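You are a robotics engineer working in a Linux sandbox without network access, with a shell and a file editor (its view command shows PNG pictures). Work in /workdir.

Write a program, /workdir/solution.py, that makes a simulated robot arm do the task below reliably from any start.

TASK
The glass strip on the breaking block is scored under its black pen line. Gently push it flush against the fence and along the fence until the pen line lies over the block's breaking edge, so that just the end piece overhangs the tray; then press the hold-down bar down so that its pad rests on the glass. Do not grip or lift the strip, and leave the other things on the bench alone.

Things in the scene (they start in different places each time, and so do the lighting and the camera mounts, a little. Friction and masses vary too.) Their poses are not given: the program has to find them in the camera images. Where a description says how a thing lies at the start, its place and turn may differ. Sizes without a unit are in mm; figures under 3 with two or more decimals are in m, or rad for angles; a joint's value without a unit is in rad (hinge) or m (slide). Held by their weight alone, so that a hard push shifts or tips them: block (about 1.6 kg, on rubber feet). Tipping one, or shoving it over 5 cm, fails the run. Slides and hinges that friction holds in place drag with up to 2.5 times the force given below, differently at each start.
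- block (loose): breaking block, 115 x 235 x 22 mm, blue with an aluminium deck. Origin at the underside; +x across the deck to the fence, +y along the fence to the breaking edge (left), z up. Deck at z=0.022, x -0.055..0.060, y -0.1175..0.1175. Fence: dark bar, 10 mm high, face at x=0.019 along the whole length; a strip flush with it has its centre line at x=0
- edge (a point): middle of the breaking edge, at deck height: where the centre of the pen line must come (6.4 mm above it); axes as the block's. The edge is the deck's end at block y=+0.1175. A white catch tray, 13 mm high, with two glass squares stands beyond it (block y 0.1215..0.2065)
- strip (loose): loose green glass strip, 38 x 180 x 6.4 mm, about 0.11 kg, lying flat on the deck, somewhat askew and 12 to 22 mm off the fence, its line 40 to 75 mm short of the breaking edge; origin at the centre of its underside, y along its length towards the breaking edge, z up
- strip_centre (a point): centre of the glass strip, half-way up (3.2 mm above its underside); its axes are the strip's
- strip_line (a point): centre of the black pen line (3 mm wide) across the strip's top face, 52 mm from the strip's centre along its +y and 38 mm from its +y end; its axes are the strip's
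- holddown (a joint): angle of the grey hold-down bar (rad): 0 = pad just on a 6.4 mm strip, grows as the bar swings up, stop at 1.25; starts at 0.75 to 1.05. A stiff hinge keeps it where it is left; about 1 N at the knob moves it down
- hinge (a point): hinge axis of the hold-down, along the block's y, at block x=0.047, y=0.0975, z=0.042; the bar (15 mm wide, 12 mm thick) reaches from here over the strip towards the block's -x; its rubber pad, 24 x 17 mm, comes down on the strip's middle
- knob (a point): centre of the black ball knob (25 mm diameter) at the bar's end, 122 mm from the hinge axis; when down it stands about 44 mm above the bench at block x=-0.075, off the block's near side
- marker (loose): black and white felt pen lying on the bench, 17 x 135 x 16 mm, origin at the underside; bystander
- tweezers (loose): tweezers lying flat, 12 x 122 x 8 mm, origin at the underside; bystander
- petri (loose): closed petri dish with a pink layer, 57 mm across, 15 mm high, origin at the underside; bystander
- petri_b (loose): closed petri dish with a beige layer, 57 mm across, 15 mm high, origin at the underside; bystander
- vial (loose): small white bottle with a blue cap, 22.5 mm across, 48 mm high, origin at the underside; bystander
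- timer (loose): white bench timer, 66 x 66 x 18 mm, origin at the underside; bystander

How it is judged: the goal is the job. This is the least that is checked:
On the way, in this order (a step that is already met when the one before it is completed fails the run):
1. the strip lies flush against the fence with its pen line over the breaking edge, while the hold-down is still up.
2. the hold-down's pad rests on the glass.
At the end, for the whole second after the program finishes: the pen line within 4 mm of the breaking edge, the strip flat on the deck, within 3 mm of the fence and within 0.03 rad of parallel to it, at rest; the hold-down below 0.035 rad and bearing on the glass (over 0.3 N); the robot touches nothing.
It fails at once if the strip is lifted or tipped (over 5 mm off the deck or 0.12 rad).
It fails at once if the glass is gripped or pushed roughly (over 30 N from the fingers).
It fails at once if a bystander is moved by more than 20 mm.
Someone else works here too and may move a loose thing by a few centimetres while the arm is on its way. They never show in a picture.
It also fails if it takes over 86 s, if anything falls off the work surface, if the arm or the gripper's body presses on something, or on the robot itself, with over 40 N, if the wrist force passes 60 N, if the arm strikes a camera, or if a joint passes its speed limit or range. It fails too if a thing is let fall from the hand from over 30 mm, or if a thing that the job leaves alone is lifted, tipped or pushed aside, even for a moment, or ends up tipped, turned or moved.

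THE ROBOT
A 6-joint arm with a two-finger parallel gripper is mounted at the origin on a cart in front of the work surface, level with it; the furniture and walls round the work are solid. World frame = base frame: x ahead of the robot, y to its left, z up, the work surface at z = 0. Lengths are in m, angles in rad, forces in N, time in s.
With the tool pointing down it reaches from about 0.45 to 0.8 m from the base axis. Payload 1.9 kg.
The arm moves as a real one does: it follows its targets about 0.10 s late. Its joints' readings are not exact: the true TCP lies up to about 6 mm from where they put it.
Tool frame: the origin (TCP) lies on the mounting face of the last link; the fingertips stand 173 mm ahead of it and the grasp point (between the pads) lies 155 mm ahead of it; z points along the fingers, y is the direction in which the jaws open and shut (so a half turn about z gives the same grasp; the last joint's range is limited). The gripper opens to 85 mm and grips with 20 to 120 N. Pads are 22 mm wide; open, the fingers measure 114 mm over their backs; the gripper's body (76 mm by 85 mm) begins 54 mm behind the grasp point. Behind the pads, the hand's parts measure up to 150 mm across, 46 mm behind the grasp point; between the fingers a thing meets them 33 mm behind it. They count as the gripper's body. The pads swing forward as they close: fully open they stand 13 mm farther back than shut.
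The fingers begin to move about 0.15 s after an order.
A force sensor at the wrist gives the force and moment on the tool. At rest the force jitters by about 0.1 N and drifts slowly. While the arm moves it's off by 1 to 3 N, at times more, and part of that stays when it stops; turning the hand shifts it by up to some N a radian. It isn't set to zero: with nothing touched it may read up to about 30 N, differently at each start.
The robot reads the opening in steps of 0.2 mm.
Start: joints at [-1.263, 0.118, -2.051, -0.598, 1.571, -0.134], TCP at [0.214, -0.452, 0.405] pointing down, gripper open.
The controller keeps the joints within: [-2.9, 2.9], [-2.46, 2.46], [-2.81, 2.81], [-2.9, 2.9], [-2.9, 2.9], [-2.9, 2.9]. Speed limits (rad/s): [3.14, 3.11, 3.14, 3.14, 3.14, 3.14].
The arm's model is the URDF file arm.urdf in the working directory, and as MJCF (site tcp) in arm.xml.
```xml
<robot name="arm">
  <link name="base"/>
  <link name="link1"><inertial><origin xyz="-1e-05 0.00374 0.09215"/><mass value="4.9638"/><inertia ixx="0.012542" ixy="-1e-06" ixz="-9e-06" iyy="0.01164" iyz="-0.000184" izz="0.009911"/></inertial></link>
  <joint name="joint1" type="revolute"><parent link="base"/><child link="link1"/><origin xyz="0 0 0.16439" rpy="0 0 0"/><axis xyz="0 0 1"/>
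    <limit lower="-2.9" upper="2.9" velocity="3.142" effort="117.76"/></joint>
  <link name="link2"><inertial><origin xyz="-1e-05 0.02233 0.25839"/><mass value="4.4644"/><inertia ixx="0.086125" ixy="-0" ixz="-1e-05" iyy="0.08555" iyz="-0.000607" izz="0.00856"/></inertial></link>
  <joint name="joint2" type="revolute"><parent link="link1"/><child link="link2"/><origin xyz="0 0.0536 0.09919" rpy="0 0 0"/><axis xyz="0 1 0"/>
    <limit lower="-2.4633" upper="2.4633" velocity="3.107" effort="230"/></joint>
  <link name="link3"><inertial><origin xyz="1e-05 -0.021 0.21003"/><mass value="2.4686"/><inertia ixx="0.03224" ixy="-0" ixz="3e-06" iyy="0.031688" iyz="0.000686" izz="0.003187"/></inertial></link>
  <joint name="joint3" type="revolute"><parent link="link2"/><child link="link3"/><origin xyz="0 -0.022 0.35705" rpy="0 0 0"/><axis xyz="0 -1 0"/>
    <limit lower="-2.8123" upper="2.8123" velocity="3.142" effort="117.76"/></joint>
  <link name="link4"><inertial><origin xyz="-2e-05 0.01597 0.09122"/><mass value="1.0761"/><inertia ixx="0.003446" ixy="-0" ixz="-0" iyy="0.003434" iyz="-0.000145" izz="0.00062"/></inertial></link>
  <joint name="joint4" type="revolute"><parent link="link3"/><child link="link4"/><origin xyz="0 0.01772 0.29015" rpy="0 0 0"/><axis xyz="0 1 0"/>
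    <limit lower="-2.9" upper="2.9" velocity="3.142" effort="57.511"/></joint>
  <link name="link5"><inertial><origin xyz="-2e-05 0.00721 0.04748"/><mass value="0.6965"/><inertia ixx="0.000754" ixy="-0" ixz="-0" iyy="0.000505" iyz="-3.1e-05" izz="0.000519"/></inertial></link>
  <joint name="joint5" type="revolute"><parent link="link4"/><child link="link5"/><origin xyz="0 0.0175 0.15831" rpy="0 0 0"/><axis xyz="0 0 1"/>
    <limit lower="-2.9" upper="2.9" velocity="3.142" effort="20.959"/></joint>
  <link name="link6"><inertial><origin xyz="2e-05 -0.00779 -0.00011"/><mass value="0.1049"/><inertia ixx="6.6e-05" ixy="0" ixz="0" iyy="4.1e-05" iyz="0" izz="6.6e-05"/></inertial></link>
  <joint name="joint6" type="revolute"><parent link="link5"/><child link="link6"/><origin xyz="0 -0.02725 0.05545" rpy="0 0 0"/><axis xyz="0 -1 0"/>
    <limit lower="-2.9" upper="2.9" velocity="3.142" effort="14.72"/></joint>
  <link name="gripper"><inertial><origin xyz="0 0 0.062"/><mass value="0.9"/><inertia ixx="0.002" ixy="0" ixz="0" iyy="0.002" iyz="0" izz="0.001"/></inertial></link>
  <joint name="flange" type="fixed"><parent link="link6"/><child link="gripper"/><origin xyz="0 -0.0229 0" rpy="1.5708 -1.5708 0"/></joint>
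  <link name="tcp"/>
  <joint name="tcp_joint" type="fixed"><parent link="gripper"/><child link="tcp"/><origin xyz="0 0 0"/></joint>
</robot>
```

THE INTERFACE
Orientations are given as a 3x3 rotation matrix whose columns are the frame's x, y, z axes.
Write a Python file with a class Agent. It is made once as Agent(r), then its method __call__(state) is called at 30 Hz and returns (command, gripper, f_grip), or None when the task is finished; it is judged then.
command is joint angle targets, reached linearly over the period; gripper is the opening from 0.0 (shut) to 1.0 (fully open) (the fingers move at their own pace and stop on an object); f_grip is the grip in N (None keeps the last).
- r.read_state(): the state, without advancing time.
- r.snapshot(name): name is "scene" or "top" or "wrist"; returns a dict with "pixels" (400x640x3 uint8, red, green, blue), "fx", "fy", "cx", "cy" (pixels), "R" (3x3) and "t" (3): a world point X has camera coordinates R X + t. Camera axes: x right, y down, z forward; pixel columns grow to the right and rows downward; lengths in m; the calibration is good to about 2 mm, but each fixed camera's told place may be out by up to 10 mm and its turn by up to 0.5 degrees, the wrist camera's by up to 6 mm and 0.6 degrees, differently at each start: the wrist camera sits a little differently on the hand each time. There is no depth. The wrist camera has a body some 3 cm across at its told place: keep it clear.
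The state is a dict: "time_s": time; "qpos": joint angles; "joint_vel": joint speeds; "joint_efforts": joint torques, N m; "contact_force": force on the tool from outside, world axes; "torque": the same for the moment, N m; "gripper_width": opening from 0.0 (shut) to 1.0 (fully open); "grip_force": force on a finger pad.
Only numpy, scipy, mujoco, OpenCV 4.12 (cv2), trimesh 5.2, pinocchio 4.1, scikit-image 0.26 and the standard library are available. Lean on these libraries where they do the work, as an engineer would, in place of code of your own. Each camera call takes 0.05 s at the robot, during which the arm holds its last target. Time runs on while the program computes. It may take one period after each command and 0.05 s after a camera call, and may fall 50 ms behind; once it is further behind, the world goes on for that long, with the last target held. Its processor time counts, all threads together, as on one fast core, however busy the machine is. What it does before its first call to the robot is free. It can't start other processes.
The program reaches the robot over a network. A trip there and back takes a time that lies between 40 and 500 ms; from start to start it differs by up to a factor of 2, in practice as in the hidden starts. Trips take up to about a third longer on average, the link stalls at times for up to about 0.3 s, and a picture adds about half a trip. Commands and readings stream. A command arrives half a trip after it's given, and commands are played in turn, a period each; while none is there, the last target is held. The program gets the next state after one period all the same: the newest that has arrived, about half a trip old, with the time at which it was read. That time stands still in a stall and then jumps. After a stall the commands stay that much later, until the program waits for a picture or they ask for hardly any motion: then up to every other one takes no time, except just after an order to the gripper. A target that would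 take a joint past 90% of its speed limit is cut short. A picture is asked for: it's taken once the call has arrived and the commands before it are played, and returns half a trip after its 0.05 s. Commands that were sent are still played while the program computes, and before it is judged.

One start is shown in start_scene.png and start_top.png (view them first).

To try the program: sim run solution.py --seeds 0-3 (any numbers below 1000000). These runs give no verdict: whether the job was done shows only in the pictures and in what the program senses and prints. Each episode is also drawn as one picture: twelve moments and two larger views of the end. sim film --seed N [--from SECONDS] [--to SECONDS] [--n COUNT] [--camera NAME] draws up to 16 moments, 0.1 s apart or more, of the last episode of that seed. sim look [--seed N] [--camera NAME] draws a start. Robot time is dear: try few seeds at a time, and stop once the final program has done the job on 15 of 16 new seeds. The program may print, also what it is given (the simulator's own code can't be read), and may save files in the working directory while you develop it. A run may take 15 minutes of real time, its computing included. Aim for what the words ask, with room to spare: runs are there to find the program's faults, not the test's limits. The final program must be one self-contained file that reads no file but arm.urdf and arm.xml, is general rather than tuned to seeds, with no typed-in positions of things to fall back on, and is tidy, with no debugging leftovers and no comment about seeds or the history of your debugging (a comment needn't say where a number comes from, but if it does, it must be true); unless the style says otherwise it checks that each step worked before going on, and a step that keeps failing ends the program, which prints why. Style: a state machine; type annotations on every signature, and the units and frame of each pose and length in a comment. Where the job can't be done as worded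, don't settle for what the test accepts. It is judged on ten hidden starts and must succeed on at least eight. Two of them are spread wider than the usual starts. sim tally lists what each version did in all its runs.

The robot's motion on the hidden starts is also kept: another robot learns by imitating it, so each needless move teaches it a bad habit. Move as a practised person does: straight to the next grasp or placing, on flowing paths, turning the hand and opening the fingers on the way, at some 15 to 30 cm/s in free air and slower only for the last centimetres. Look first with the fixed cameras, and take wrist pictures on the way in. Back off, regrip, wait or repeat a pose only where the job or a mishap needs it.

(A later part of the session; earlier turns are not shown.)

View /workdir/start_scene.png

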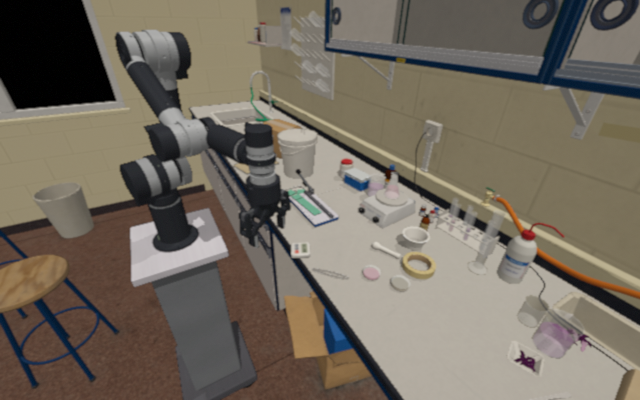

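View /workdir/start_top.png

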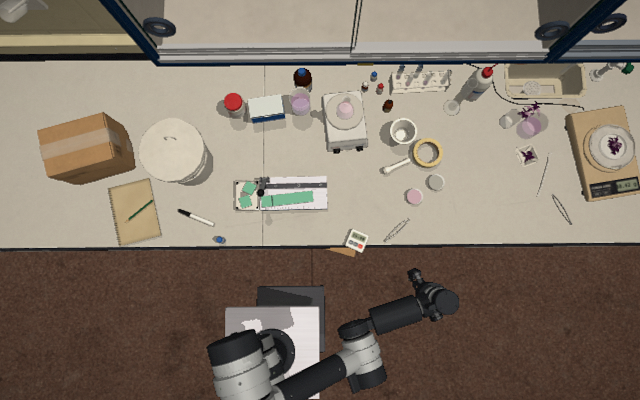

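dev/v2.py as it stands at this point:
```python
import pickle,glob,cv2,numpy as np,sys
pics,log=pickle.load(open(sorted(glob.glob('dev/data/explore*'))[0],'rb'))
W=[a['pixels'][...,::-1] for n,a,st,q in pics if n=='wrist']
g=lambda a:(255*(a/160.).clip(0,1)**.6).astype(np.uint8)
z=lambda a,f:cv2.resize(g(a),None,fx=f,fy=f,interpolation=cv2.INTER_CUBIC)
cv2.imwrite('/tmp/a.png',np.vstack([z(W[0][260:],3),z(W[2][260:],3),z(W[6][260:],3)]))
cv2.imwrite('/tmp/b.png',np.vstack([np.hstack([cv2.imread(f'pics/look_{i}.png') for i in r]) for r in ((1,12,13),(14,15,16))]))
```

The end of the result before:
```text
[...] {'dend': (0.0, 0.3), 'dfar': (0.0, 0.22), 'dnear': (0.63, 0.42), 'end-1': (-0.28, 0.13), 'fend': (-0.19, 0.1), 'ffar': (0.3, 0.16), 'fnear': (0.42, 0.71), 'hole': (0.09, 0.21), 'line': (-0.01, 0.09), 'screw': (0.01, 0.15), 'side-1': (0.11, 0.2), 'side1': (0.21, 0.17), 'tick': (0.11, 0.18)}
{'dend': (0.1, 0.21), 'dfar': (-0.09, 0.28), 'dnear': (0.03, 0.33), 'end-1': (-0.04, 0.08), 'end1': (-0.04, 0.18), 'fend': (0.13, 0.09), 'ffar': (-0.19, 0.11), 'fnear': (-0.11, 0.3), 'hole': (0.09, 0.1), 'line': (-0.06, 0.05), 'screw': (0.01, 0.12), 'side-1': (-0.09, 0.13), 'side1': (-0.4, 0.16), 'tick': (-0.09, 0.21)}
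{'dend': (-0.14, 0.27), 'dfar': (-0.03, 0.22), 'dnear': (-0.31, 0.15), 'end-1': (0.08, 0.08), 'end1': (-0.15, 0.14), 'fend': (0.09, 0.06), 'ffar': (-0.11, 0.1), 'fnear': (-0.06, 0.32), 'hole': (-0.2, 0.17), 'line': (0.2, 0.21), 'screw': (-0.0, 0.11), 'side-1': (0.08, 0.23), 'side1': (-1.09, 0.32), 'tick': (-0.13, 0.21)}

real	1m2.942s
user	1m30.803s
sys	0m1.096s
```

```bash
cd /workdir; cat > solution.py <<'E'
"""Seat a scored glass strip on the breaking block and clamp it with the hold-down.

The shut fingertips do all the work: they push the strip's side to the fence, push its rear end
along the fence, and then ride the hold-down's knob down its arc.

Lengths are in m, angles in rad, forces in N and times in s, unless a comment says px.  Frames:
  world  the arm's base as its joint readings have it, z up
  tool   origin at the TCP, z along the fingers, y along the jaws, x towards the wrist camera
  block  origin at the block's underside, x across to the fence, y along it to the breaking edge
  strip  origin under the strip's centre, y along the strip towards the pen line
"""
from __future__ import annotations

from collections import Counter
from collections.abc import Callable, Generator, Sequence
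from enum import Enum, auto
from typing import Any, NamedTuple

import cv2
import mujoco
import numpy as np
from scipy.ndimage import map_coordinates, uniform_filter1d
from scipy.optimize import least_squares
from scipy.spatial.transform import Rotation

Array = np.ndarray
X, Y, Z = np.eye(3)
PERIOD = 1 / 30  # s between commands

# The hand (m, tool frame).
TIP_Z = 0.173  # shut fingertips
OPEN_TIP_Z = 0.160  # open fingertips
OPEN_PAD_Y = 0.0425  # face of an open pad
RUBBER = 0.0016  # thickness of a pad's black facing
TIP_HALF_X = 0.011  # half width of the shut fingertips
TIP_HALF_Y = 0.0075  # half thickness of the shut fingertips
HAND_HALF_Y = 0.075  # half width of the knuckles

# The block (m, block frame).
DECK_Z = 0.022
FENCE_X = 0.019
EDGE_Y = 0.1175
SCREWS = np.array([[0.027, y, 0.0335] for y in (0.0605, -0.0197, -0.095)])  # heads on the fence
SCREW_RADIUS, SOCKET_RADIUS = 0.0044, 0.0019
TICKS = np.array([[-0.051, 0.1168 - 0.01 * i, DECK_Z] for i in range(1, 21)])  # ruler on the deck
HINGE = np.array([0.047, 0.0975, 0.042])
KNOB_ARM, KNOB_RADIUS = 0.122, 0.0125
KNOB_LEAD = 0.016  # rad by which the knob's centre stands above the bar's angle
BAR_STOP = 1.25  # rad

# The strip (m, strip frame).
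STRIP_HALF_X, STRIP_HALF_Y = 0.019, 0.090
LINE_Y = 0.052
GLASS_Z = DECK_Z + 0.0064  # its top face, block frame

# How the job is done (m, block frame).
PUSH_Z = DECK_Z + 0.0025  # fingertips while they push
SLIDE_X = -0.013  # fingertips at the rear end: off centre, so the front end hugs the fence
SIDE_Y_MAX = HINGE[1] - KNOB_RADIUS - HAND_HALF_Y - 0.01  # keeps the knuckles off the raised knob
HOVER_Z = 0.12  # fingertips at the first wrist picture of the block
INSPECT_AT = np.array([-0.02, 0.062, 0.18])  # fingertips beside and above the raised knob
FINISH_AT = np.array([-0.06, 0.085, 0.12])  # fingertips clear of the lowered knob
CLEARANCE = 0.007  # between fingertips and glass while going round it
FREE_SPEED, NEAR_SPEED, PUSH_SPEED = 0.28, 0.12, 0.05  # m/s
ACCELERATION = 0.7  # m/s^2
FEEL_SPEED = 0.006  # m/s while feeling for a stop
FEEL_LEAD = 0.0007  # the most a feeling target runs ahead of the last reading
FENCE_FORCE, CLAMP_FORCE, BUMP_FORCE = 2.5, 5.0, 14.0  # N

# What counts as done.
GAP_TOLERANCE = 0.0015  # m between the fence and either end of the strip
LINE_TOLERANCE = 0.002  # m between the pen line and the breaking edge
BAR_TOLERANCE = 0.03  # rad
TRIES = 3  # of any one step


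class Mishap(Exception):
    """Something went wrong that a fresh look may put right."""


class Failure(Exception):
    """The job cannot be finished."""


# ---------------------------------------------------------------------------------- geometry

class Frame(NamedTuple):
    """A level frame in a parent frame: origin (m) and yaw (rad)."""

    origin: Array
    yaw: float

    @property
    def axes(self) -> Array:
        """Columns: this frame's axes in the parent frame."""
        c, s = np.cos(self.yaw), np.sin(self.yaw)
        return np.array([[c, -s, 0.0], [s, c, 0.0], [0.0, 0.0, 1.0]])

    def place(self, points: Any) -> Array:
        """Points (m) from this frame into the parent frame."""
        return np.asarray(points) @ self.axes.T + self.origin

    def local(self, points: Array) -> Array:
        """Points (m) from the parent frame into this frame."""
        return (points - self.origin) @ self.axes


class Layout(NamedTuple):
    """Where the work lies."""

    block: Frame  # in the world frame
    strip: Frame  # in the block frame

    @property
    def gap(self) -> float:
        """Widest gap (m) between the strip and the fence."""
        corners = self.strip.place([[STRIP_HALF_X, y, 0] for y in (-STRIP_HALF_Y, STRIP_HALF_Y)])
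        return float(FENCE_X - corners[:, 0].min())

    @property
    def shortfall(self) -> float:
        """How far (m) the pen line is short of the breaking edge."""
        return float(EDGE_Y - self.strip.place(LINE_Y * Y)[1])


def rigid(rotation: Array, translation: Array) -> Array:
    """4x4 transform from a rotation matrix and a translation (m)."""
    return np.vstack([np.c_[rotation, translation], [0, 0, 0, 1]])


def nudge(pivot: Array, turn: Array, shift: Array) -> Array:
    """4x4 transform: a rotation vector (rad) about the pivot (m), then a shift (m)."""
    rotation = cv2.Rodrigues(np.asarray(turn, float))[0]
    return rigid(rotation, pivot - rotation @ pivot + shift)


def knob_centre(angle: float) -> Array:
    """Centre of the knob (m, block frame) at a hold-down angle (rad)."""
    return HINGE + KNOB_ARM * (np.sin(angle + KNOB_LEAD) * Z - np.cos(angle + KNOB_LEAD) * X)


def tip_on_knob(angle: float) -> Array:
    """Fingertips (m, block frame) resting on the knob at a hold-down angle (rad).

    While the bar is steep they cross the ball a little faster than it rolls under them, so that
    friction draws the bar down instead of wedging it.
    """
    return knob_centre(angle) + KNOB_RADIUS * Z + (0.006 * angle**2 + 0.008 * angle - 0.005) * X


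# ------------------------------------------------------------------------------------ vision

class Camera(NamedTuple):
    """A pinhole camera."""

    matrix: Array  # 3x3 intrinsics, px
    pose: Array  # 4x4, camera frame to the frame that points are given in (m)

    @staticmethod
    def told(shot: dict[str, Any]) -> Camera:
        """The camera of a snapshot, as told, in the world frame."""
        matrix = np.array([[shot["fx"], 0, shot["cx"]], [0, shot["fy"], shot["cy"]], [0, 0, 1]])
        return Camera(matrix, np.linalg.inv(rigid(shot["R"], shot["t"])))

    def moved(self, transform: Array) -> Camera:
        """This camera carried by a 4x4 transform (m)."""
        return Camera(self.matrix, transform @ self.pose)

    def rays(self, points: Array) -> Array:
        """Homogeneous pixel coordinates of points (m)."""
        return (points - self.pose[:3, 3]) @ self.pose[:3, :3] @ self.matrix.T

    def project(self, points: Array) -> Array:
        """Pixel coordinates (px) of points (m)."""
        rays = self.rays(points)
        return rays[..., :2] / rays[..., 2:]


class Marks(NamedTuple):
    """Points on the edges of a model, all in one frame."""

    points: Array  # m
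    along: Array  # unit vectors along the edge
    across: Array  # unit vectors to the side on which the picture's value is higher

    def placed(self, frame: Frame) -> Marks:
        """These marks, given in the frame, in its parent."""
        return Marks(frame.place(self.points), self.along @ frame.axes.T, self.across @ frame.axes.T)

    def seen_by(self, camera: Camera) -> tuple[Array, Array]:
        """Each mark's pixel (px) and the edge's unit normal there."""
        pixels = camera.project(self.points)
        normals = (camera.project(self.points + 1e-4 * self.along) - pixels)[:, ::-1] * [-1, 1]
        side = np.sum(normals * (camera.project(self.points + 1e-4 * self.across) - pixels), axis=1)
        return pixels, normals * (np.sign(side) / np.linalg.norm(normals, axis=1))[:, None]


def line(start: Sequence[float], end: Sequence[float], across: Array, count: int) -> Marks:
    """Marks on a straight edge between two points (m)."""
    along = np.subtract(end, start) / np.linalg.norm(np.subtract(end, start))
    return Marks(np.linspace(start, end, count), np.tile(along, (count, 1)), np.tile(across, (count, 1)))


def circle(centre: Array, radius: float, axis: Array, outwards: float, count: int) -> Marks:
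    """Marks on a circle (m) round a unit axis; outwards is +1 if the outside is brighter, else -1."""
    first = np.cross(Y, axis) / np.linalg.norm(np.cross(Y, axis))
    angles = np.linspace(0, 2 * np.pi, count, endpoint=False)[:, None]
    spokes = np.cos(angles) * first + np.sin(angles) * np.cross(axis, first)
    return Marks(centre + radius * spokes, np.cross(axis, spokes), outwards * spokes)


def joined(*parts: Marks) -> Marks:
    """Several sets of marks as one."""
    return Marks(*(np.vstack(field) for field in zip(*parts)))


def pad_marks(side: float) -> Marks:
    """Outline of one open pad's black facing (tool frame); side is the sign of its y."""
    face, back, tip = side * OPEN_PAD_Y, side * (OPEN_PAD_Y + RUBBER), OPEN_TIP_Z
    return joined(
        line([TIP_HALF_X, back, tip - 0.032], [TIP_HALF_X, back, tip - 0.003], side * Y, 20),
        line([-0.007, face, tip], [0.007, face, tip], Z, 14),
        line([-TIP_HALF_X, face, tip - 0.02], [-TIP_HALF_X, face, tip - 0.005], -X, 10))


PAD_MARKS = joined(pad_marks(1), pad_marks(-1))
SCREW_MARKS = joined(*(circle(screw, SCREW_RADIUS, Z, -1, 16) for screw in SCREWS),
                     *(circle(screw, SOCKET_RADIUS, Z, 1, 8) for screw in SCREWS))
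TICK_MARKS = Marks(TICKS, np.tile(X, (len(TICKS), 1)), np.tile(Y, (len(TICKS), 1)))
# The wrist camera sees the strip's near side and rear end as clean top edges (strip frame).
SIDE_MARKS = line([-STRIP_HALF_X, -0.085, GLASS_Z], [-STRIP_HALF_X, 0.045, GLASS_Z], X, 30)
REAR_MARKS = line([-0.016, -STRIP_HALF_Y, GLASS_Z], [0.016, -STRIP_HALF_Y, GLASS_Z], Y, 12)
PEN_MARKS = line([-0.016, LINE_Y, GLASS_Z], [0.016, LINE_Y, GLASS_Z], Y, 12)


def sample(image: Array, pixels: Array) -> Array:
    """Values of an image at pixel coordinates (px); NaN outside it."""
    return map_coordinates(image, [pixels[..., 1], pixels[..., 0]], order=1, cval=np.nan)


class Picture:
    """The channels of one snapshot that the searches use."""

    def __init__(self, shot: dict[str, Any]) -> None:
        red, green, blue = cv2.split(cv2.GaussianBlur(shot["pixels"].astype(np.float32), (0, 0), 0.7))
        self.grey = (red + green + blue) / 3
        self.log_grey = np.log(self.grey + 8)
        self.green = green - red
        tint = self.green / (green + red + 20)
        is_glass = (tint > np.median(tint[::4, ::4]).clip(0, 0.05) + 0.055) & (green > 0.92 * blue)
        self.glass = np.where(is_glass, 1, -1).astype(np.float32)

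    def bright_edge(self, pixels: Array, normals: Array) -> Array:
        """Strength of a dark-to-bright edge at pixels (px); 1 is just clear."""
        return (sample(self.grey, pixels + 0.7 * normals) - sample(self.grey, pixels - 0.7 * normals)) / 4

    def green_edge(self, pixels: Array, normals: Array) -> Array:
        """Strength of an edge into green at pixels (px); 1 is just clear."""
        return (sample(self.green, pixels + 0.7 * normals) - sample(self.green, pixels - 0.7 * normals)) / 4

    def dark_line(self, pixels: Array, normals: Array, half_width: float) -> Array:
        """Strength of a dark line of about this half width (px) at pixels (px); 1 is just clear."""
        left, middle, right = (sample(self.grey, pixels + k * half_width * normals) for k in (-1, 0, 1))
        return ((left + right) / 2 - middle) / 4

    def tick(self, pixels: Array, normals: Array) -> Array:
        """Strength of a ruler tick at pixels (px)."""
        return self.dark_line(pixels, normals, 2.0)

    def pen_line(self, pixels: Array, normals: Array) -> Array:
        """Strength of the pen line at pixels (px)."""
        return self.dark_line(pixels, normals, 5.0) / 4

    def contrast(self, pixels: Array, normals: Array) -> Array:
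        """Mean dark-to-bright contrast over outlines whose marks (px) lie on the last axis but one."""
        step = sample(self.log_grey, pixels + 3 * normals) - sample(self.log_grey, pixels - 3 * normals)
        return np.nan_to_num(step).clip(-0.7, 0.7).mean(axis=-1)


Detector = Callable[[Array, Array], Array]
Model = Callable[[Array], tuple[Camera, list[Marks]]]


def find_edges(detector: Detector, pixels: Array, normals: Array, reach: float) -> Array:
    """Offset (px) along each normal to the strongest edge within reach (px); NaN if there is none."""
    offsets = np.arange(-reach, reach + 0.01, 0.25)
    strength = np.nan_to_num(detector(pixels[:, None] + offsets[:, None] * normals[:, None], normals[:, None]))
    peak = strength.max(axis=1)
    weights = (strength - 0.8 * peak[:, None]).clip(0) + 1e-9
    clear = (peak > 1) & (peak > strength[:, 0]) & (peak > strength[:, -1])
    return np.where(clear, weights @ offsets / weights.sum(axis=1), np.nan)


def fit_edges(model: Model, detectors: list[Detector], start: Array, spread: Array) -> tuple[Array, list[int]]:
    """Fit a model's parameters to the picture, held loosely (by spread) to their start values.

    Returns the parameters and, for each set of marks, how many came within 1 px of an edge.
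    """
    values = start
    for reach in (7.0, 3.5, 2.5):  # px
        camera, sets = model(values)
        views = [marks.seen_by(camera) for marks in sets]
        offsets = np.concatenate([find_edges(d, *view, reach) for d, view in zip(detectors, views)])
        pixels, normals = (np.vstack(part) for part in zip(*views))

        def misses(trial: Array) -> Array:
            trial_camera, trial_sets = model(trial)
            moved = trial_camera.project(np.vstack([marks.points for marks in trial_sets])) - pixels
            return np.sum(moved * normals, axis=1) - offsets

        def residuals(trial: Array) -> Array:
            return np.r_[np.nan_to_num(misses(trial)), 0.3 * (trial - start) / spread]

        values = least_squares(residuals, values, loss="soft_l1", f_scale=reach / 10, x_scale=spread,
                               ftol=1e-3, max_nfev=10).x
    good = np.abs(np.nan_to_num(misses(values), nan=np.inf)) < 1
    ends = np.cumsum([len(marks.points) for marks in sets])
    return values, [int(part.sum()) for part in np.split(good, ends[:-1])]


class Template(NamedTuple):
    """Weights over a level grid centred on a thing's origin; rows run along its x."""

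    weights: Array
    cell: float  # m
    height: float  # m above the thing's origin


def make_template(shape: Callable[[Array, Array], tuple[Array, Array]], half: tuple[float, float],
                  cell: float, height: float) -> Template:
    """Template that scores the mean over a shape's inside less the mean over its surround.

    The shape maps x, y (m, own frame) to those two masks; half is the grid's half size (m).
    """
    rows, columns = (cell * np.arange(-round(h / cell), round(h / cell) + 1) for h in half)
    inside, surround = shape(*np.meshgrid(rows, columns, indexing="ij"))
    return Template((inside / inside.sum() - surround / surround.sum()).astype(np.float32), cell, height)


def strip_shape(x: Array, y: Array) -> tuple[Array, Array]:
    """The strip and the band round it, at x, y (m, strip frame)."""
    inside = (np.abs(x) < STRIP_HALF_X) & (np.abs(y) < STRIP_HALF_Y)
    return inside, ~inside


def screw_shape(x: Array, y: Array) -> tuple[Array, Array]:
    """The screw heads and the fence round them, at x, y (m, block frame)."""
    distance = np.min([np.hypot(x - screw[0], y - screw[1]) for screw in SCREWS], axis=0)
    return (distance > SOCKET_RADIUS) & (distance < SCREW_RADIUS), (distance > 0.005) & (distance < 0.0075)


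STRIP_TEMPLATE = make_template(strip_shape, (0.028, 0.102), 0.002, GLASS_Z)
SCREW_TEMPLATE = make_template(screw_shape, (0.036, 0.104), 0.001, SCREWS[0, 2])


def search(image: Array, camera: Camera, template: Template, guess: Frame, reach: float,
           turns: Array) -> tuple[Frame, float]:
    """Best match (world frame) and its score, within reach (m) and these turns (rad) of a guess."""
    margin = round(reach / template.cell)
    size = np.array(template.weights.shape) + 2 * margin
    corner = np.r_[-template.cell * (size - 1) / 2, template.height]
    outside = float(np.median(image[::8, ::8]))
    best, best_score = guess, -np.inf
    for turn in turns:
        frame = Frame(guess.origin, guess.yaw + turn)
        column, row, first = camera.rays(frame.place(corner + template.cell * np.array([Y, X, 0 * Z])))
        plan = cv2.warpPerspective(image, np.c_[column - first, row - first, first], (int(size[1]), int(size[0])),
                                   flags=cv2.INTER_LINEAR | cv2.WARP_INVERSE_MAP, borderValue=outside)
        _, score, _, (j, i) = cv2.minMaxLoc(cv2.matchTemplate(plan, template.weights, cv2.TM_CCORR))
        if score > best_score:
            shift = template.cell * np.array([i - margin, j - margin, 0])
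            best, best_score = Frame(frame.place(shift), frame.yaw), score
    return best, best_score


def find_strip(picture: Picture, camera: Camera, guess: Frame, reach: float, turns: Array) -> Frame:
    """The strip (world frame), to a few mm, within reach (m) and these turns (rad) of a guess."""
    strip, score = search(picture.glass, camera, STRIP_TEMPLATE, guess, reach, turns)
    if score < 1.0:
        raise Mishap("the glass strip is not in the picture")
    return strip


def calibrate_mount(picture: Picture, camera: Camera) -> Array:
    """True pose (4x4, m, tool frame) of the wrist camera, from the open pads and its told pose."""
    pixels, normals = PAD_MARKS.seen_by(camera)
    steps = np.arange(-0.009, 0.0091, 0.001)
    shifts = np.stack(np.meshgrid(steps, steps, steps[::2]), axis=-1).reshape(-1, 3)
    scores = picture.contrast(camera.project(PAD_MARKS.points[::2] - shifts[:, None]), normals[::2])

    def model(values: Array) -> tuple[Camera, list[Marks]]:
        return camera.moved(nudge(OPEN_TIP_Z * Z, values[3:], values[:3])), [PAD_MARKS]

    start = np.r_[shifts[scores.argmax()], 0, 0, 0]
    values, (found,) = fit_edges(model, [picture.bright_edge], start, np.repeat([0.005, 0.003], 3))
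    if found < 0.6 * len(pixels):
        raise Mishap("the finger pads are not clear in the wrist picture")
    return model(values)[0].pose


def measure_layout(picture: Picture, camera: Camera, tip: Array, guess: Layout,
                   reach: float) -> tuple[Layout, Camera]:
    """Block and strip from a wrist picture, within reach (m) of a guess.

    The deck is level, so any tilt it shows is taken out of the camera, by turning that about the
    fingertips (tip: m, world frame).  Returns the layout and the camera so levelled.
    """
    turn = 5 * reach  # rad
    strip = Frame(guess.block.place(guess.strip.origin), guess.block.yaw + guess.strip.yaw)
    strip = find_strip(picture, camera, strip, reach, np.arange(-turn, turn + 1e-6, 0.02))
    block, _ = search(picture.log_grey, camera, SCREW_TEMPLATE, guess.block, reach,
                      np.arange(-turn, turn + 1e-6, 0.02))

    def unpack(values: Array) -> tuple[Layout, Camera]:
        layout = Layout(Frame(values[:3], values[3]), Frame(np.r_[values[4:6], 0], values[6]))
        return layout, camera.moved(nudge(tip, np.r_[values[7:], 0], np.zeros(3)))

    def model(values: Array) -> tuple[Camera, list[Marks]]:
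        layout, levelled = unpack(values)
        on_strip = [marks.placed(layout.strip) for marks in (SIDE_MARKS, REAR_MARKS, PEN_MARKS)]
        return levelled, [marks.placed(layout.block) for marks in (SCREW_MARKS, TICK_MARKS, *on_strip)]

    start = np.r_[block.origin, block.yaw, block.local(strip.origin)[:2], strip.yaw - block.yaw, 0, 0]
    spread = np.array([0.01, 0.01, 0.01, 0.05, 0.01, 0.01, 0.05, 0.005, 0.005])
    detectors = [picture.bright_edge, picture.tick, picture.green_edge, picture.green_edge, picture.pen_line]
    values, (screws, _, side, rear, pen) = fit_edges(model, detectors, start, spread)
    if screws < 32:
        raise Mishap("the fence's screws are not clear in the wrist picture")
    if side < 12 or rear + pen < 8:
        raise Mishap("the strip's edges are not clear in the wrist picture")
    return unpack(values)


def measure_bar(picture: Picture, camera: Camera, block: Frame) -> float:
    """The hold-down's angle (rad), from the outline of its knob."""
    def outline(angle: float, shift: Array) -> Marks:
        centre = block.place(knob_centre(angle) + shift)
        sight = camera.pose[:3, 3] - centre
        sine = KNOB_RADIUS / np.linalg.norm(sight)
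        return circle(centre + sine**2 * sight, KNOB_RADIUS * np.sqrt(1 - sine**2),
                      sight / np.linalg.norm(sight), 1, 32)

    def model(values: Array) -> tuple[Camera, list[Marks]]:
        return camera, [outline(values[0], np.r_[values[1:], 0])]

    angles = np.arange(-0.04, BAR_STOP + 0.04, 0.02)
    scores = [picture.contrast(*outline(angle, np.zeros(3)).seen_by(camera)) for angle in angles]
    start = np.array([angles[np.argmax(scores)], 0, 0])
    values, (found,) = fit_edges(model, [picture.bright_edge], start, np.array([0.1, 0.0001, 0.001]))
    if found < 14:
        raise Mishap("the hold-down's knob is not clear in the wrist picture")
    return float(values[0])


# ------------------------------------------------------------------------------------ motion

class Arm:
    """Kinematics of the arm, with the hand pointing straight down."""

    def __init__(self) -> None:
        self.model = mujoco.MjModel.from_xml_path("arm.xml")
        self.data = mujoco.MjData(self.model)

    def tool(self, joints: Array) -> Array:
        """Pose (4x4, m, world frame) of the tool at these joint angles (rad)."""
        self.data.qpos[:] = joints
        mujoco.mj_kinematics(self.model, self.data)
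        return rigid(self.data.site_xmat[0].reshape(3, 3), self.data.site_xpos[0])

    def hand(self, joints: Array) -> Frame:
        """The shut fingertips and the heading of the tool's x (world frame) at joint angles (rad)."""
        tool = self.tool(joints)
        return Frame(tool[:3, 3] + TIP_Z * tool[:3, 2], float(np.arctan2(tool[1, 0], tool[0, 0])))

    def solve(self, hand: Frame, near: Array) -> Array:
        """Joint angles (rad), close to those given, that put the hand there (world frame)."""
        joints, jacobian = near.copy(), np.zeros((6, 6))
        for _ in range(20):
            tool = self.tool(joints)
            turn = Rotation.from_matrix((hand.axes * [1, -1, -1]) @ tool[:3, :3].T).as_rotvec()
            error = np.r_[hand.origin + TIP_Z * Z - tool[:3, 3], turn]
            if np.abs(error).max() < 1e-6:
                if np.all(np.abs(joints) < self.model.jnt_range[:, 1] - 0.02):
                    return joints
                break
            mujoco.mj_comPos(self.model, self.data)
            mujoco.mj_jacSite(self.model, self.data, jacobian[:3], jacobian[3:], 0)
            joints += np.linalg.solve(jacobian.T @ jacobian + 1e-6 * np.eye(6), jacobian.T @ error)
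        raise Failure(f"the arm cannot reach {hand.origin.round(3)}")


class Leg(NamedTuple):
    """One straight stretch of a fingertip path."""

    to: Array  # m, world frame
    speed: float  # m/s
    rounding: float = 0.0  # m before and after its end over which it bends into the next leg


def plan_path(start: Frame, legs: list[Leg], yaw: float) -> list[Frame]:
    """Hand poses (world frame), one a period, from rest along the legs to rest.

    The hand turns to the yaw (rad) during the first leg.
    """
    corners = np.array([start.origin, *(leg.to for leg in legs)])
    lengths = np.linalg.norm(np.diff(corners, axis=0), axis=1) + 1e-9
    headings = np.diff(corners, axis=0) / lengths[:, None]
    points, speeds = [corners[0]], [legs[0].speed]
    for i, leg in enumerate(legs[:-1]):
        cut = min(leg.rounding, lengths[i] / 2, lengths[i + 1] / 2)
        for u in np.linspace(0, 1, 17):
            points.append(leg.to + cut * (u**2 * headings[i + 1] - (1 - u)**2 * headings[i]))
            speeds.append(leg.speed if u < 0.5 else legs[i + 1].speed)
    points, speeds = np.array([*points, corners[-1]]), np.array([*speeds, legs[-1].speed])

    knots = np.r_[0, np.cumsum(np.linalg.norm(np.diff(points, axis=0), axis=1) + 1e-9)]
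    way, step = np.linspace(0, knots[-1], int(knots[-1] / 0.0005) + 5, retstep=True)
    dense = np.stack([np.interp(way, knots, axis) for axis in points.T], axis=1)
    bend = np.linalg.norm(np.diff(dense, 2, axis=0), axis=1) / step**2
    bend = uniform_filter1d(np.pad(bend, 1), 7) + 1e-6
    square = np.minimum(speeds[np.searchsorted(knots, way).clip(0, len(knots) - 1)]**2, ACCELERATION / bend)
    square[[0, -1]] = 0
    gain = 2 * ACCELERATION * way
    square = np.minimum.accumulate(square - gain) + gain
    square = np.minimum.accumulate((square + gain)[::-1])[::-1] - gain
    pace = np.sqrt(square.clip(0))
    times = np.r_[0, np.cumsum(2 * step / (pace[1:] + pace[:-1]))]

    ticks = PERIOD * np.arange(-1, times[-1] / PERIOD + 3)
    covered = uniform_filter1d(np.interp(ticks, times, way), 5, mode="nearest")
    turned = (covered / min(lengths[0], knots[-1])).clip(0, 1)
    yaws = start.yaw + (yaw - start.yaw) * turned**2 * (3 - 2 * turned)
    tips = np.stack([np.interp(covered, way, axis) for axis in dense.T], axis=1)
    return [Frame(tip, heading) for tip, heading in zip(tips, yaws)]


# ------------------------------------------------------------------------------ state machine

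class State(Enum):
    """The steps of the job."""

    CALIBRATE = auto()  # find the wrist camera's true place on the hand
    APPROACH = auto()  # find the strip from above, go there and measure strip and block
    FLUSH = auto()  # push the strip's side to the fence
    SLIDE = auto()  # push the strip's rear end until the pen line is over the edge
    PRESS = auto()  # bring the hold-down onto the glass
    RECOVER = auto()  # rise clear after a mishap and measure again
    DONE = auto()


Motion = Generator[Array, None, None]  # yields joint targets (rad)
Step = Generator[Array, None, State]  # the same, and returns the next state


class Agent:
    """Runs the state machine, one joint target per call."""

    def __init__(self, r: Any) -> None:
        cv2.setNumThreads(1)
        self.robot = r
        self.arm = Arm()
        self.reading = r.read_state()
        self.joints = np.array(self.reading["qpos"], float)  # last target, rad
        self.hand = self.arm.hand(self.joints)  # last target, world frame
        self.opening = 1.0
        self.mount_fix = np.eye(4)  # true wrist camera in the told one's frame, m
        self.rest_force = np.zeros(3)  # N, world frame: the wrist's reading with nothing touched
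        self.layout: Layout | None = None
        self.bar = BAR_STOP  # hold-down angle, rad
        self.program = self.run()

    def __call__(self, state: dict[str, Any]) -> tuple[Array, float, float] | None:
        self.reading = state
        joints = next(self.program, None)
        return None if joints is None else (joints, self.opening, 20.0)

    def run(self) -> Motion:
        """Go from state to state until the job is done or a step keeps failing."""
        steps = {State.CALIBRATE: self.calibrate, State.APPROACH: self.approach, State.FLUSH: self.flush,
                 State.SLIDE: self.slide, State.PRESS: self.press, State.RECOVER: self.recover}
        tries: Counter[State] = Counter()
        state, trouble = State.CALIBRATE, "its check was not met"
        try:
            while state is not State.DONE:
                tries[state] += 1
                if tries[state] > TRIES:
                    raise Failure(f"{state.name} was tried {TRIES} times: {trouble}")
                try:
                    state = yield from steps[state]()
                except Mishap as mishap:
                    trouble = str(mishap)
                    print(f"{state.name}: {trouble}")
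                    if state not in (State.CALIBRATE, State.APPROACH):
                        state = State.RECOVER
            print("Done.")
        except Failure as failure:
            print(f"Failed: {failure}")
            yield from self.rise()

    # States.

    def calibrate(self) -> Step:
        """Find where the wrist camera really sits, from the open pads in its picture."""
        shot = self.robot.snapshot("wrist")
        told = Camera.told(shot).moved(np.linalg.inv(self.arm.tool(self.joints)))
        self.mount_fix = np.linalg.inv(told.pose) @ calibrate_mount(Picture(shot), told)
        yield self.joints
        return State.APPROACH

    def approach(self) -> Step:
        """Find the strip with the top camera, go over it and measure it with the wrist camera."""
        shot = self.robot.snapshot("top")
        workspace = Frame(0.6 * X, 0.0)  # middle of the arm's reach, world frame
        strip = find_strip(Picture(shot), Camera.told(shot), workspace, 0.32, np.arange(-0.8, 0.81, 0.05))
        on_block = Frame(np.array([-0.017, 0.008, 0.0]), 0.0)  # middle of the strip's stated start
        self.layout = Layout(Frame(strip.place(-on_block.origin), strip.yaw), on_block)
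        self.opening = 0.0
        yield from self.move([self.leg([-0.035, -0.005, HOVER_Z], FREE_SPEED)])
        yield from self.look(0.06)
        return self.next_push()

    def flush(self) -> Step:
        """Push the strip's near side, as close to its middle as the knob allows, to the fence."""
        strip = self.layout.strip
        y = min(strip.origin[1], SIDE_Y_MAX)
        side_x = strip.origin[0] - STRIP_HALF_X - (y - strip.origin[1]) * np.tan(strip.yaw)
        start_x, flush_x = side_x - TIP_HALF_X - CLEARANCE, FENCE_X - 2 * STRIP_HALF_X - TIP_HALF_X
        legs = [] if self.is_low() else self.descent(start_x, y)
        yield from self.move([*legs, self.leg([flush_x - 0.001, y, PUSH_Z], PUSH_SPEED)], guarded=True)
        yield from self.feel(self.layout.block.axes @ X, 0.003, FENCE_FORCE)
        yield from self.look(0.012)
        return self.next_push()

    def slide(self) -> Step:
        """Push the strip's rear end along the fence, then check from beside the knob."""
        rear_y = self.layout.strip.origin[1] - STRIP_HALF_Y - TIP_HALF_Y
        start_y, end_y = rear_y - CLEARANCE, rear_y + self.layout.shortfall
        if self.is_low():
            x, y, _ = self.layout.block.local(self.hand.origin)
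            legs = [self.leg([x - CLEARANCE, y - 0.012, PUSH_Z + 0.001], NEAR_SPEED, 0.01),
                    self.leg([x - CLEARANCE, start_y - 0.003, PUSH_Z + 0.001], 1.5 * NEAR_SPEED, 0.012),
                    self.leg([SLIDE_X, start_y - 0.003, PUSH_Z], NEAR_SPEED, 0.008)]
        else:
            legs = self.descent(SLIDE_X, start_y)
        yield from self.move([*legs, self.leg([SLIDE_X + 0.001, end_y - 0.004, PUSH_Z], PUSH_SPEED, 0.002),
                              self.leg([SLIDE_X + 0.001, end_y, PUSH_Z], PUSH_SPEED / 3)], guarded=True)
        yield from self.move([self.leg([SLIDE_X, end_y - 0.004, PUSH_Z + 0.012], NEAR_SPEED, 0.006),
                              self.leg([SLIDE_X, end_y - 0.004, 0.09], FREE_SPEED, 0.04),
                              self.leg(INSPECT_AT, FREE_SPEED)])
        return (yield from self.inspect())

    def press(self) -> Step:
        """Ride the knob down its arc, press the pad home, let go and check the result."""
        angles = np.linspace(self.bar, 0.015, 16)
        above = tip_on_knob(self.bar + 0.08) + 0.004 * Z
        legs = [self.leg(above, FREE_SPEED, 0.02), self.leg(tip_on_knob(self.bar), PUSH_SPEED, 0.004)]
        legs += [self.leg(tip_on_knob(a), NEAR_SPEED if a > 0.05 else PUSH_SPEED, 0.004) for a in angles[1:]]
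        yield from self.move(legs, guarded=True)
        pressed = yield from self.feel(-Z, 0.007, CLAMP_FORCE)
        yield from self.move([self.leg(tip_on_knob(0) + 0.02 * Z, NEAR_SPEED, 0.01), self.leg(FINISH_AT, FREE_SPEED)])
        picture, camera = yield from self.look(0.012)
        self.bar = measure_bar(picture, camera, self.layout.block)
        self.report()
        if not pressed or self.bar > BAR_TOLERANCE:
            raise Mishap("the hold-down did not come to bear on the glass")
        if self.layout.gap > 1.5 * GAP_TOLERANCE or abs(self.layout.shortfall) > 1.5 * LINE_TOLERANCE:
            raise Failure("the strip shifted under the hold-down")
        return State.DONE

    def recover(self) -> Step:
        """Rise clear of the work and measure everything again."""
        yield from self.rise()
        yield from self.move([self.leg(INSPECT_AT, FREE_SPEED)])
        return (yield from self.inspect(0.06))

    # Decisions.

    def inspect(self, reach: float = 0.012) -> Step:
        """Measure strip and hold-down, within reach (m) of where expected, and pick the next step."""
        picture, camera = yield from self.look(reach)
        self.bar = measure_bar(picture, camera, self.layout.block)
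        self.report()
        if self.layout.gap > GAP_TOLERANCE or abs(self.layout.shortfall) > LINE_TOLERANCE:
            if self.bar < 0.5:
                raise Failure("the hold-down is down but the strip is not in place")
            return self.next_push()
        return State.PRESS

    def next_push(self) -> State:
        """The push that the strip needs next."""
        self.report()
        if self.layout.shortfall < -LINE_TOLERANCE:
            raise Failure("the pen line is past the breaking edge")
        return State.FLUSH if self.layout.gap > GAP_TOLERANCE else State.SLIDE

    def report(self) -> None:
        """Print what was last measured."""
        print(f"{self.reading['time_s']:5.1f} s: gap to fence {1e3 * self.layout.gap:.1f} mm, "
              f"line short of edge {1e3 * self.layout.shortfall:.1f} mm, hold-down {self.bar:.3f} rad")

    # Sensing.

    def look(self, reach: float) -> Generator[Array, None, tuple[Picture, Camera]]:
        """Update the layout from a wrist picture, searching within reach (m) of where expected."""
        for _ in range(2):
            yield self.joints
        shot = self.robot.snapshot("wrist")
        picture, told = Picture(shot), Camera.told(shot)
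        camera = Camera(told.matrix, told.pose @ self.mount_fix)
        if not self.is_low():
            self.rest_force = np.array(self.robot.read_state()["contact_force"])
        self.layout, camera = measure_layout(picture, camera, self.hand.origin, self.layout, reach)
        return picture, camera

    def load(self) -> Array:
        """Force (N, world frame) on the fingers."""
        return self.reading["contact_force"] - self.rest_force

    def is_low(self) -> bool:
        """Whether the fingertips are down beside the glass."""
        return bool(self.layout.block.local(self.hand.origin)[2] < GLASS_Z)

    # Moving.

    def leg(self, to: Any, speed: float, rounding: float = 0.0) -> Leg:
        """A leg to a point (m, block frame), at a speed (m/s), with its corner rounded (m)."""
        return Leg(self.layout.block.place(to), speed, rounding)

    def descent(self, x: float, y: float) -> list[Leg]:
        """Legs that bring the fingertips down to pushing height at x, y (m, block frame)."""
        return [self.leg([x, y, PUSH_Z + 0.025], FREE_SPEED, 0.02), self.leg([x, y, PUSH_Z], PUSH_SPEED, 0.004)]

    def target(self, hand: Frame) -> Array:
        """Make this hand pose (world frame) the target; returns its joint angles (rad)."""
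        self.joints, self.hand = self.arm.solve(hand, self.joints), hand
        return self.joints

    def move(self, legs: list[Leg], guarded: bool = False) -> Motion:
        """Follow the legs with the hand square to the block; if guarded, stop at a bump."""
        for hand in plan_path(self.hand, legs, self.layout.block.yaw):
            if guarded and np.linalg.norm(self.load()) > BUMP_FORCE:
                raise Mishap("the fingers met something unexpected")
            yield self.target(hand)

    def rise(self) -> Motion:
        """Lift the fingertips straight up until they are above the raised knob."""
        height = INSPECT_AT[2] - self.hand.origin[2]
        if height > 0.01:
            for hand in plan_path(self.hand, [Leg(self.hand.origin + height * Z, FREE_SPEED)], self.hand.yaw):
                yield self.target(hand)

    def feel(self, direction: Array, limit: float, force: float) -> Generator[Array, None, bool]:
        """Creep along a unit direction (world frame), up to limit (m), until a force (N) resists.

        The target stays just ahead of the newest reading, which bounds the force however late the
        readings are.  Returns whether the force was met.
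        """
        start, ahead = self.hand, 0.0
        for _ in range(round(8 / PERIOD)):
            reached = (self.arm.hand(self.reading["qpos"]).origin - start.origin) @ direction
            if reached > -FEEL_LEAD and -self.load() @ direction > force:
                return True
            if reached > limit:
                break
            ahead = max(ahead, min(ahead + FEEL_SPEED * PERIOD, max(reached, 0) + FEEL_LEAD))
            yield self.target(Frame(start.origin + ahead * direction, start.yaw))
        return False
E
cat > dev/off1.py <<'E'
import pickle,glob,cv2,numpy as np,sys,time
sys.path.insert(0,'.')
import solution as S
from solution import *
np.set_printoptions(precision=4,suppress=True,linewidth=200)
cv2.setNumThreads(1)
of=S.fit_edges
def fe(*a):
    r=of(*a); print('   fit',r[0],r[1]); return r
S.fit_edges=fe
pics,log=pickle.load(open(sorted(glob.glob('dev/data/explore*'))[0],'rb'))
arm=Arm(); W=[(a,st) for n,a,st,q in pics if n=='wrist']
for a,st in W[:3]:
    t=time.process_time(); told=Camera.told(a).moved(np.linalg.inv(arm.tool(st['qpos']))); P=Picture(a); M=calibrate_mount(P,told); print(M[:3,3],time.process_time()-t)
    c=Camera(told.matrix,M); px,n=PAD_MARKS.seen_by(c); print(find_edges(P.bright_edge,px,n,3).round(1))
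    if a is W[0][0]: fix=np.linalg.inv(told.pose)@M; print('closed tip',c.project(np.array([[.011,0,.173],[.011,-.007,.173],[.011,.007,.173]])))
t=time.process_time(); a=pics[0][1]; s=find_strip(Picture(a),Camera.told(a),Frame(.6*X,0),.32,np.arange(-.8,.81,.05)); print(s,time.process_time()-t)
ob=Frame(np.array([-.017,.008,0]),0); g=Layout(Frame(s.place(-ob.origin),s.yaw),ob)
for a,st in W[1:]:
    t=time.process_time(); told=Camera.told(a); P=Picture(a)
    try:
        L,c=measure_layout(P,Camera(told.matrix,told.pose@fix),arm.hand(st['qpos']).origin,g,.06); print(L.gap,L.shortfall,time.process_time()-t); t=time.process_time()
        print('bar',measure_bar(P,c,L.block),time.process_time()-t)
    except Mishap as e: print(e)
E
OMP_NUM_THREADS=1 python dev/off1.py
```

```text
   fit [ 0.0024  0.0042  0.0015 -0.0015 -0.0006  0.0039] [76]
[0.0723 0.0169 0.0328] 0.3753001439999999
[-0.   0.1  0.   0.   0.  -0.1 -0.  -0.1 -0.1 -0.1 -0.1 -0.2 -0.1 -0.2 -0.3 -0.3 -0.2 -0.3 -0.3 -0.1 -0.6 -0.4 -0.1  0.1  0.1  0.2  0.4 -0.4 -0.2 -0.   0.1  0.3  0.4 -0.2 -0.8 -0.5 -0.9 -0.6 -0.5
 -0.4 -0.7 -0.7 -0.5 -0.6 -0.1 -0.2  0.   0.   0.  -0.  -0.2 -0.1 -0.2 -0.  -0.   0.  -0.1 -0.2 -0.2 -0.2 -0.2 -0.1 -0.1 -0.7  0.1  0.1 -0.1  0.2 -0.2  0.   0.1  0.3  nan  nan  nan -0.5 -0.2  0.1
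 -1.  -1.1 -1.1 -1.2 -0.9 -1.  -1.  -1.  -1.1 -1.1]
closed tip [[273.5271 270.2684]
 [252.9842 270.353 ]
 [294.0718 270.1838]]
   fit [ 0.0023  0.0042  0.0015 -0.0033 -0.0025  0.0035] [80]
[0.0725 0.0167 0.0329] 0.12111455299999996
[-0.1  0.  -0.1  0.  -0.  -0.1  0.  -0.  -0.2 -0.  -0.1 -0.3 -0.1 -0.1 -0.3 -0.2 -0.1 -0.3  0.1  0.4 -0.1 -0.1  0.1 -0.1 -0.   0.1  0.1  0.   0.  -0.1  0.1  0.1  0.1  0.  -0.8 -0.8 -0.7 -0.7 -0.7
 -0.7 -0.6 -0.2 -0.1 -0.4 -0.1 -0.1  0.1 -0.  -0.  -0.  -0.1 -0.1 -0.2 -0.1 -0.2 -0.1 -0.1 -0.3 -0.2 -0.4 -0.3 -0.2  0.3 -1.3 -0.2  0.  -0.1  0.   0.  -0.1  0.1 -0.   0.   0.  -0.   0.1  0.   0.
 -1.1 -1.1 -1.  -1.  -1.  -1.  -1.  -1.  -1.  -0.9]
   fit [ 0.0024  0.0042  0.0014 -0.0029 -0.0016  0.0032] [82]
[0.0724 0.0167 0.0328] 0.11570260799999987
[-0.   0.  -0.  -0.  -0.1 -0.1 -0.  -0.1 -0.1 -0.1 -0.  -0.2 -0.1 -0.1 -0.3 -0.2 -0.1 -0.2 -0.1  0.2 -0.2 -0.1  0.  -0.  -0.   0.1  0.1  0.   0.   0.1  0.5 -0.   0.  -0.1 -0.7 -0.6 -0.6 -0.6 -0.5
 -0.5 -0.6 -0.5 -0.4 -0.6 -0.1 -0.2  0.1 -0.  -0.1  0.  -0.1 -0.1 -0.2 -0.1 -0.2 -0.1 -0.2 -0.3 -0.3 -0.4 -0.3 -0.1  0.4 -1.2 -0.2 -0.  -0.1  0.   0.  -0.   0.1 -0.   0.   0.  -0.   0.1  0.   0.
 -1.1 -1.  -1.  -1.  -1.  -1.1 -1.  -1.  -0.9 -0.8]
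Frame(origin=array([ 0.5279, -0.1299,  0.    ]), yaw=np.float64(0.2500000000000009)) 0.22161701600000017
   fit [ 0.562  -0.1451  0.0023  0.2753 -0.019   0.0058 -0.0188 -0.0063 -0.0027] [72, 20, 30, 12, 12]
0.02067271113731843 0.05967879285511766 0.3280649249999996
   fit [0.903  0.     0.0019] [23]
bar 0.9030250394081899 0.09642309300000029
   fit [ 0.614  -0.1559 -0.0058  0.4972 -0.06    0.0379 -0.2394 -0.0038 -0.0037] [6, 2, 29, 0, 0]
the fence's screws are not clear in the wrist picture
   fit [ 0.5177 -0.135   0.0013  0.53    0.0027 -0.0621 -0.2717 -0.0018  0.0073] [7, 1, 21, 0, 3]
the fence's screws are not clear in the wrist picture
   fit [ 0.5621 -0.1453  0.0023  0.2753 -0.019   0.0058 -0.0186 -0.007  -0.0032] [72, 20, 30, 12, 12]
0.020670326571643166 0.059676225059384136 0.3100205339999995
   fit [ 0.8011  0.     -0.0002] [3]
the hold-down's knob is not clear in the wrist picture
   fit [ 0.5615 -0.1455  0.0023  0.2738 -0.0186  0.0059 -0.016  -0.0042 -0.0077] [72, 20, 30, 12, 12]
0.02008842740228132 0.05961455690081023 0.3080990029999997
   fit [0.8829 0.0011 0.0019] [32]
bar 0.8828900221382991 0.11240579499999992
   fit [ 0.5603 -0.1446  0.0018  0.2743 -0.0187  0.0059 -0.0162 -0.0018 -0.0075] [72, 20, 30, 12, 12]
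0.02014506412344473 0.059628486728441475 0.315524495
   fit [0.6 0.  0. ] [0]
the hold-down's knob is not clear in the wrist picture
```

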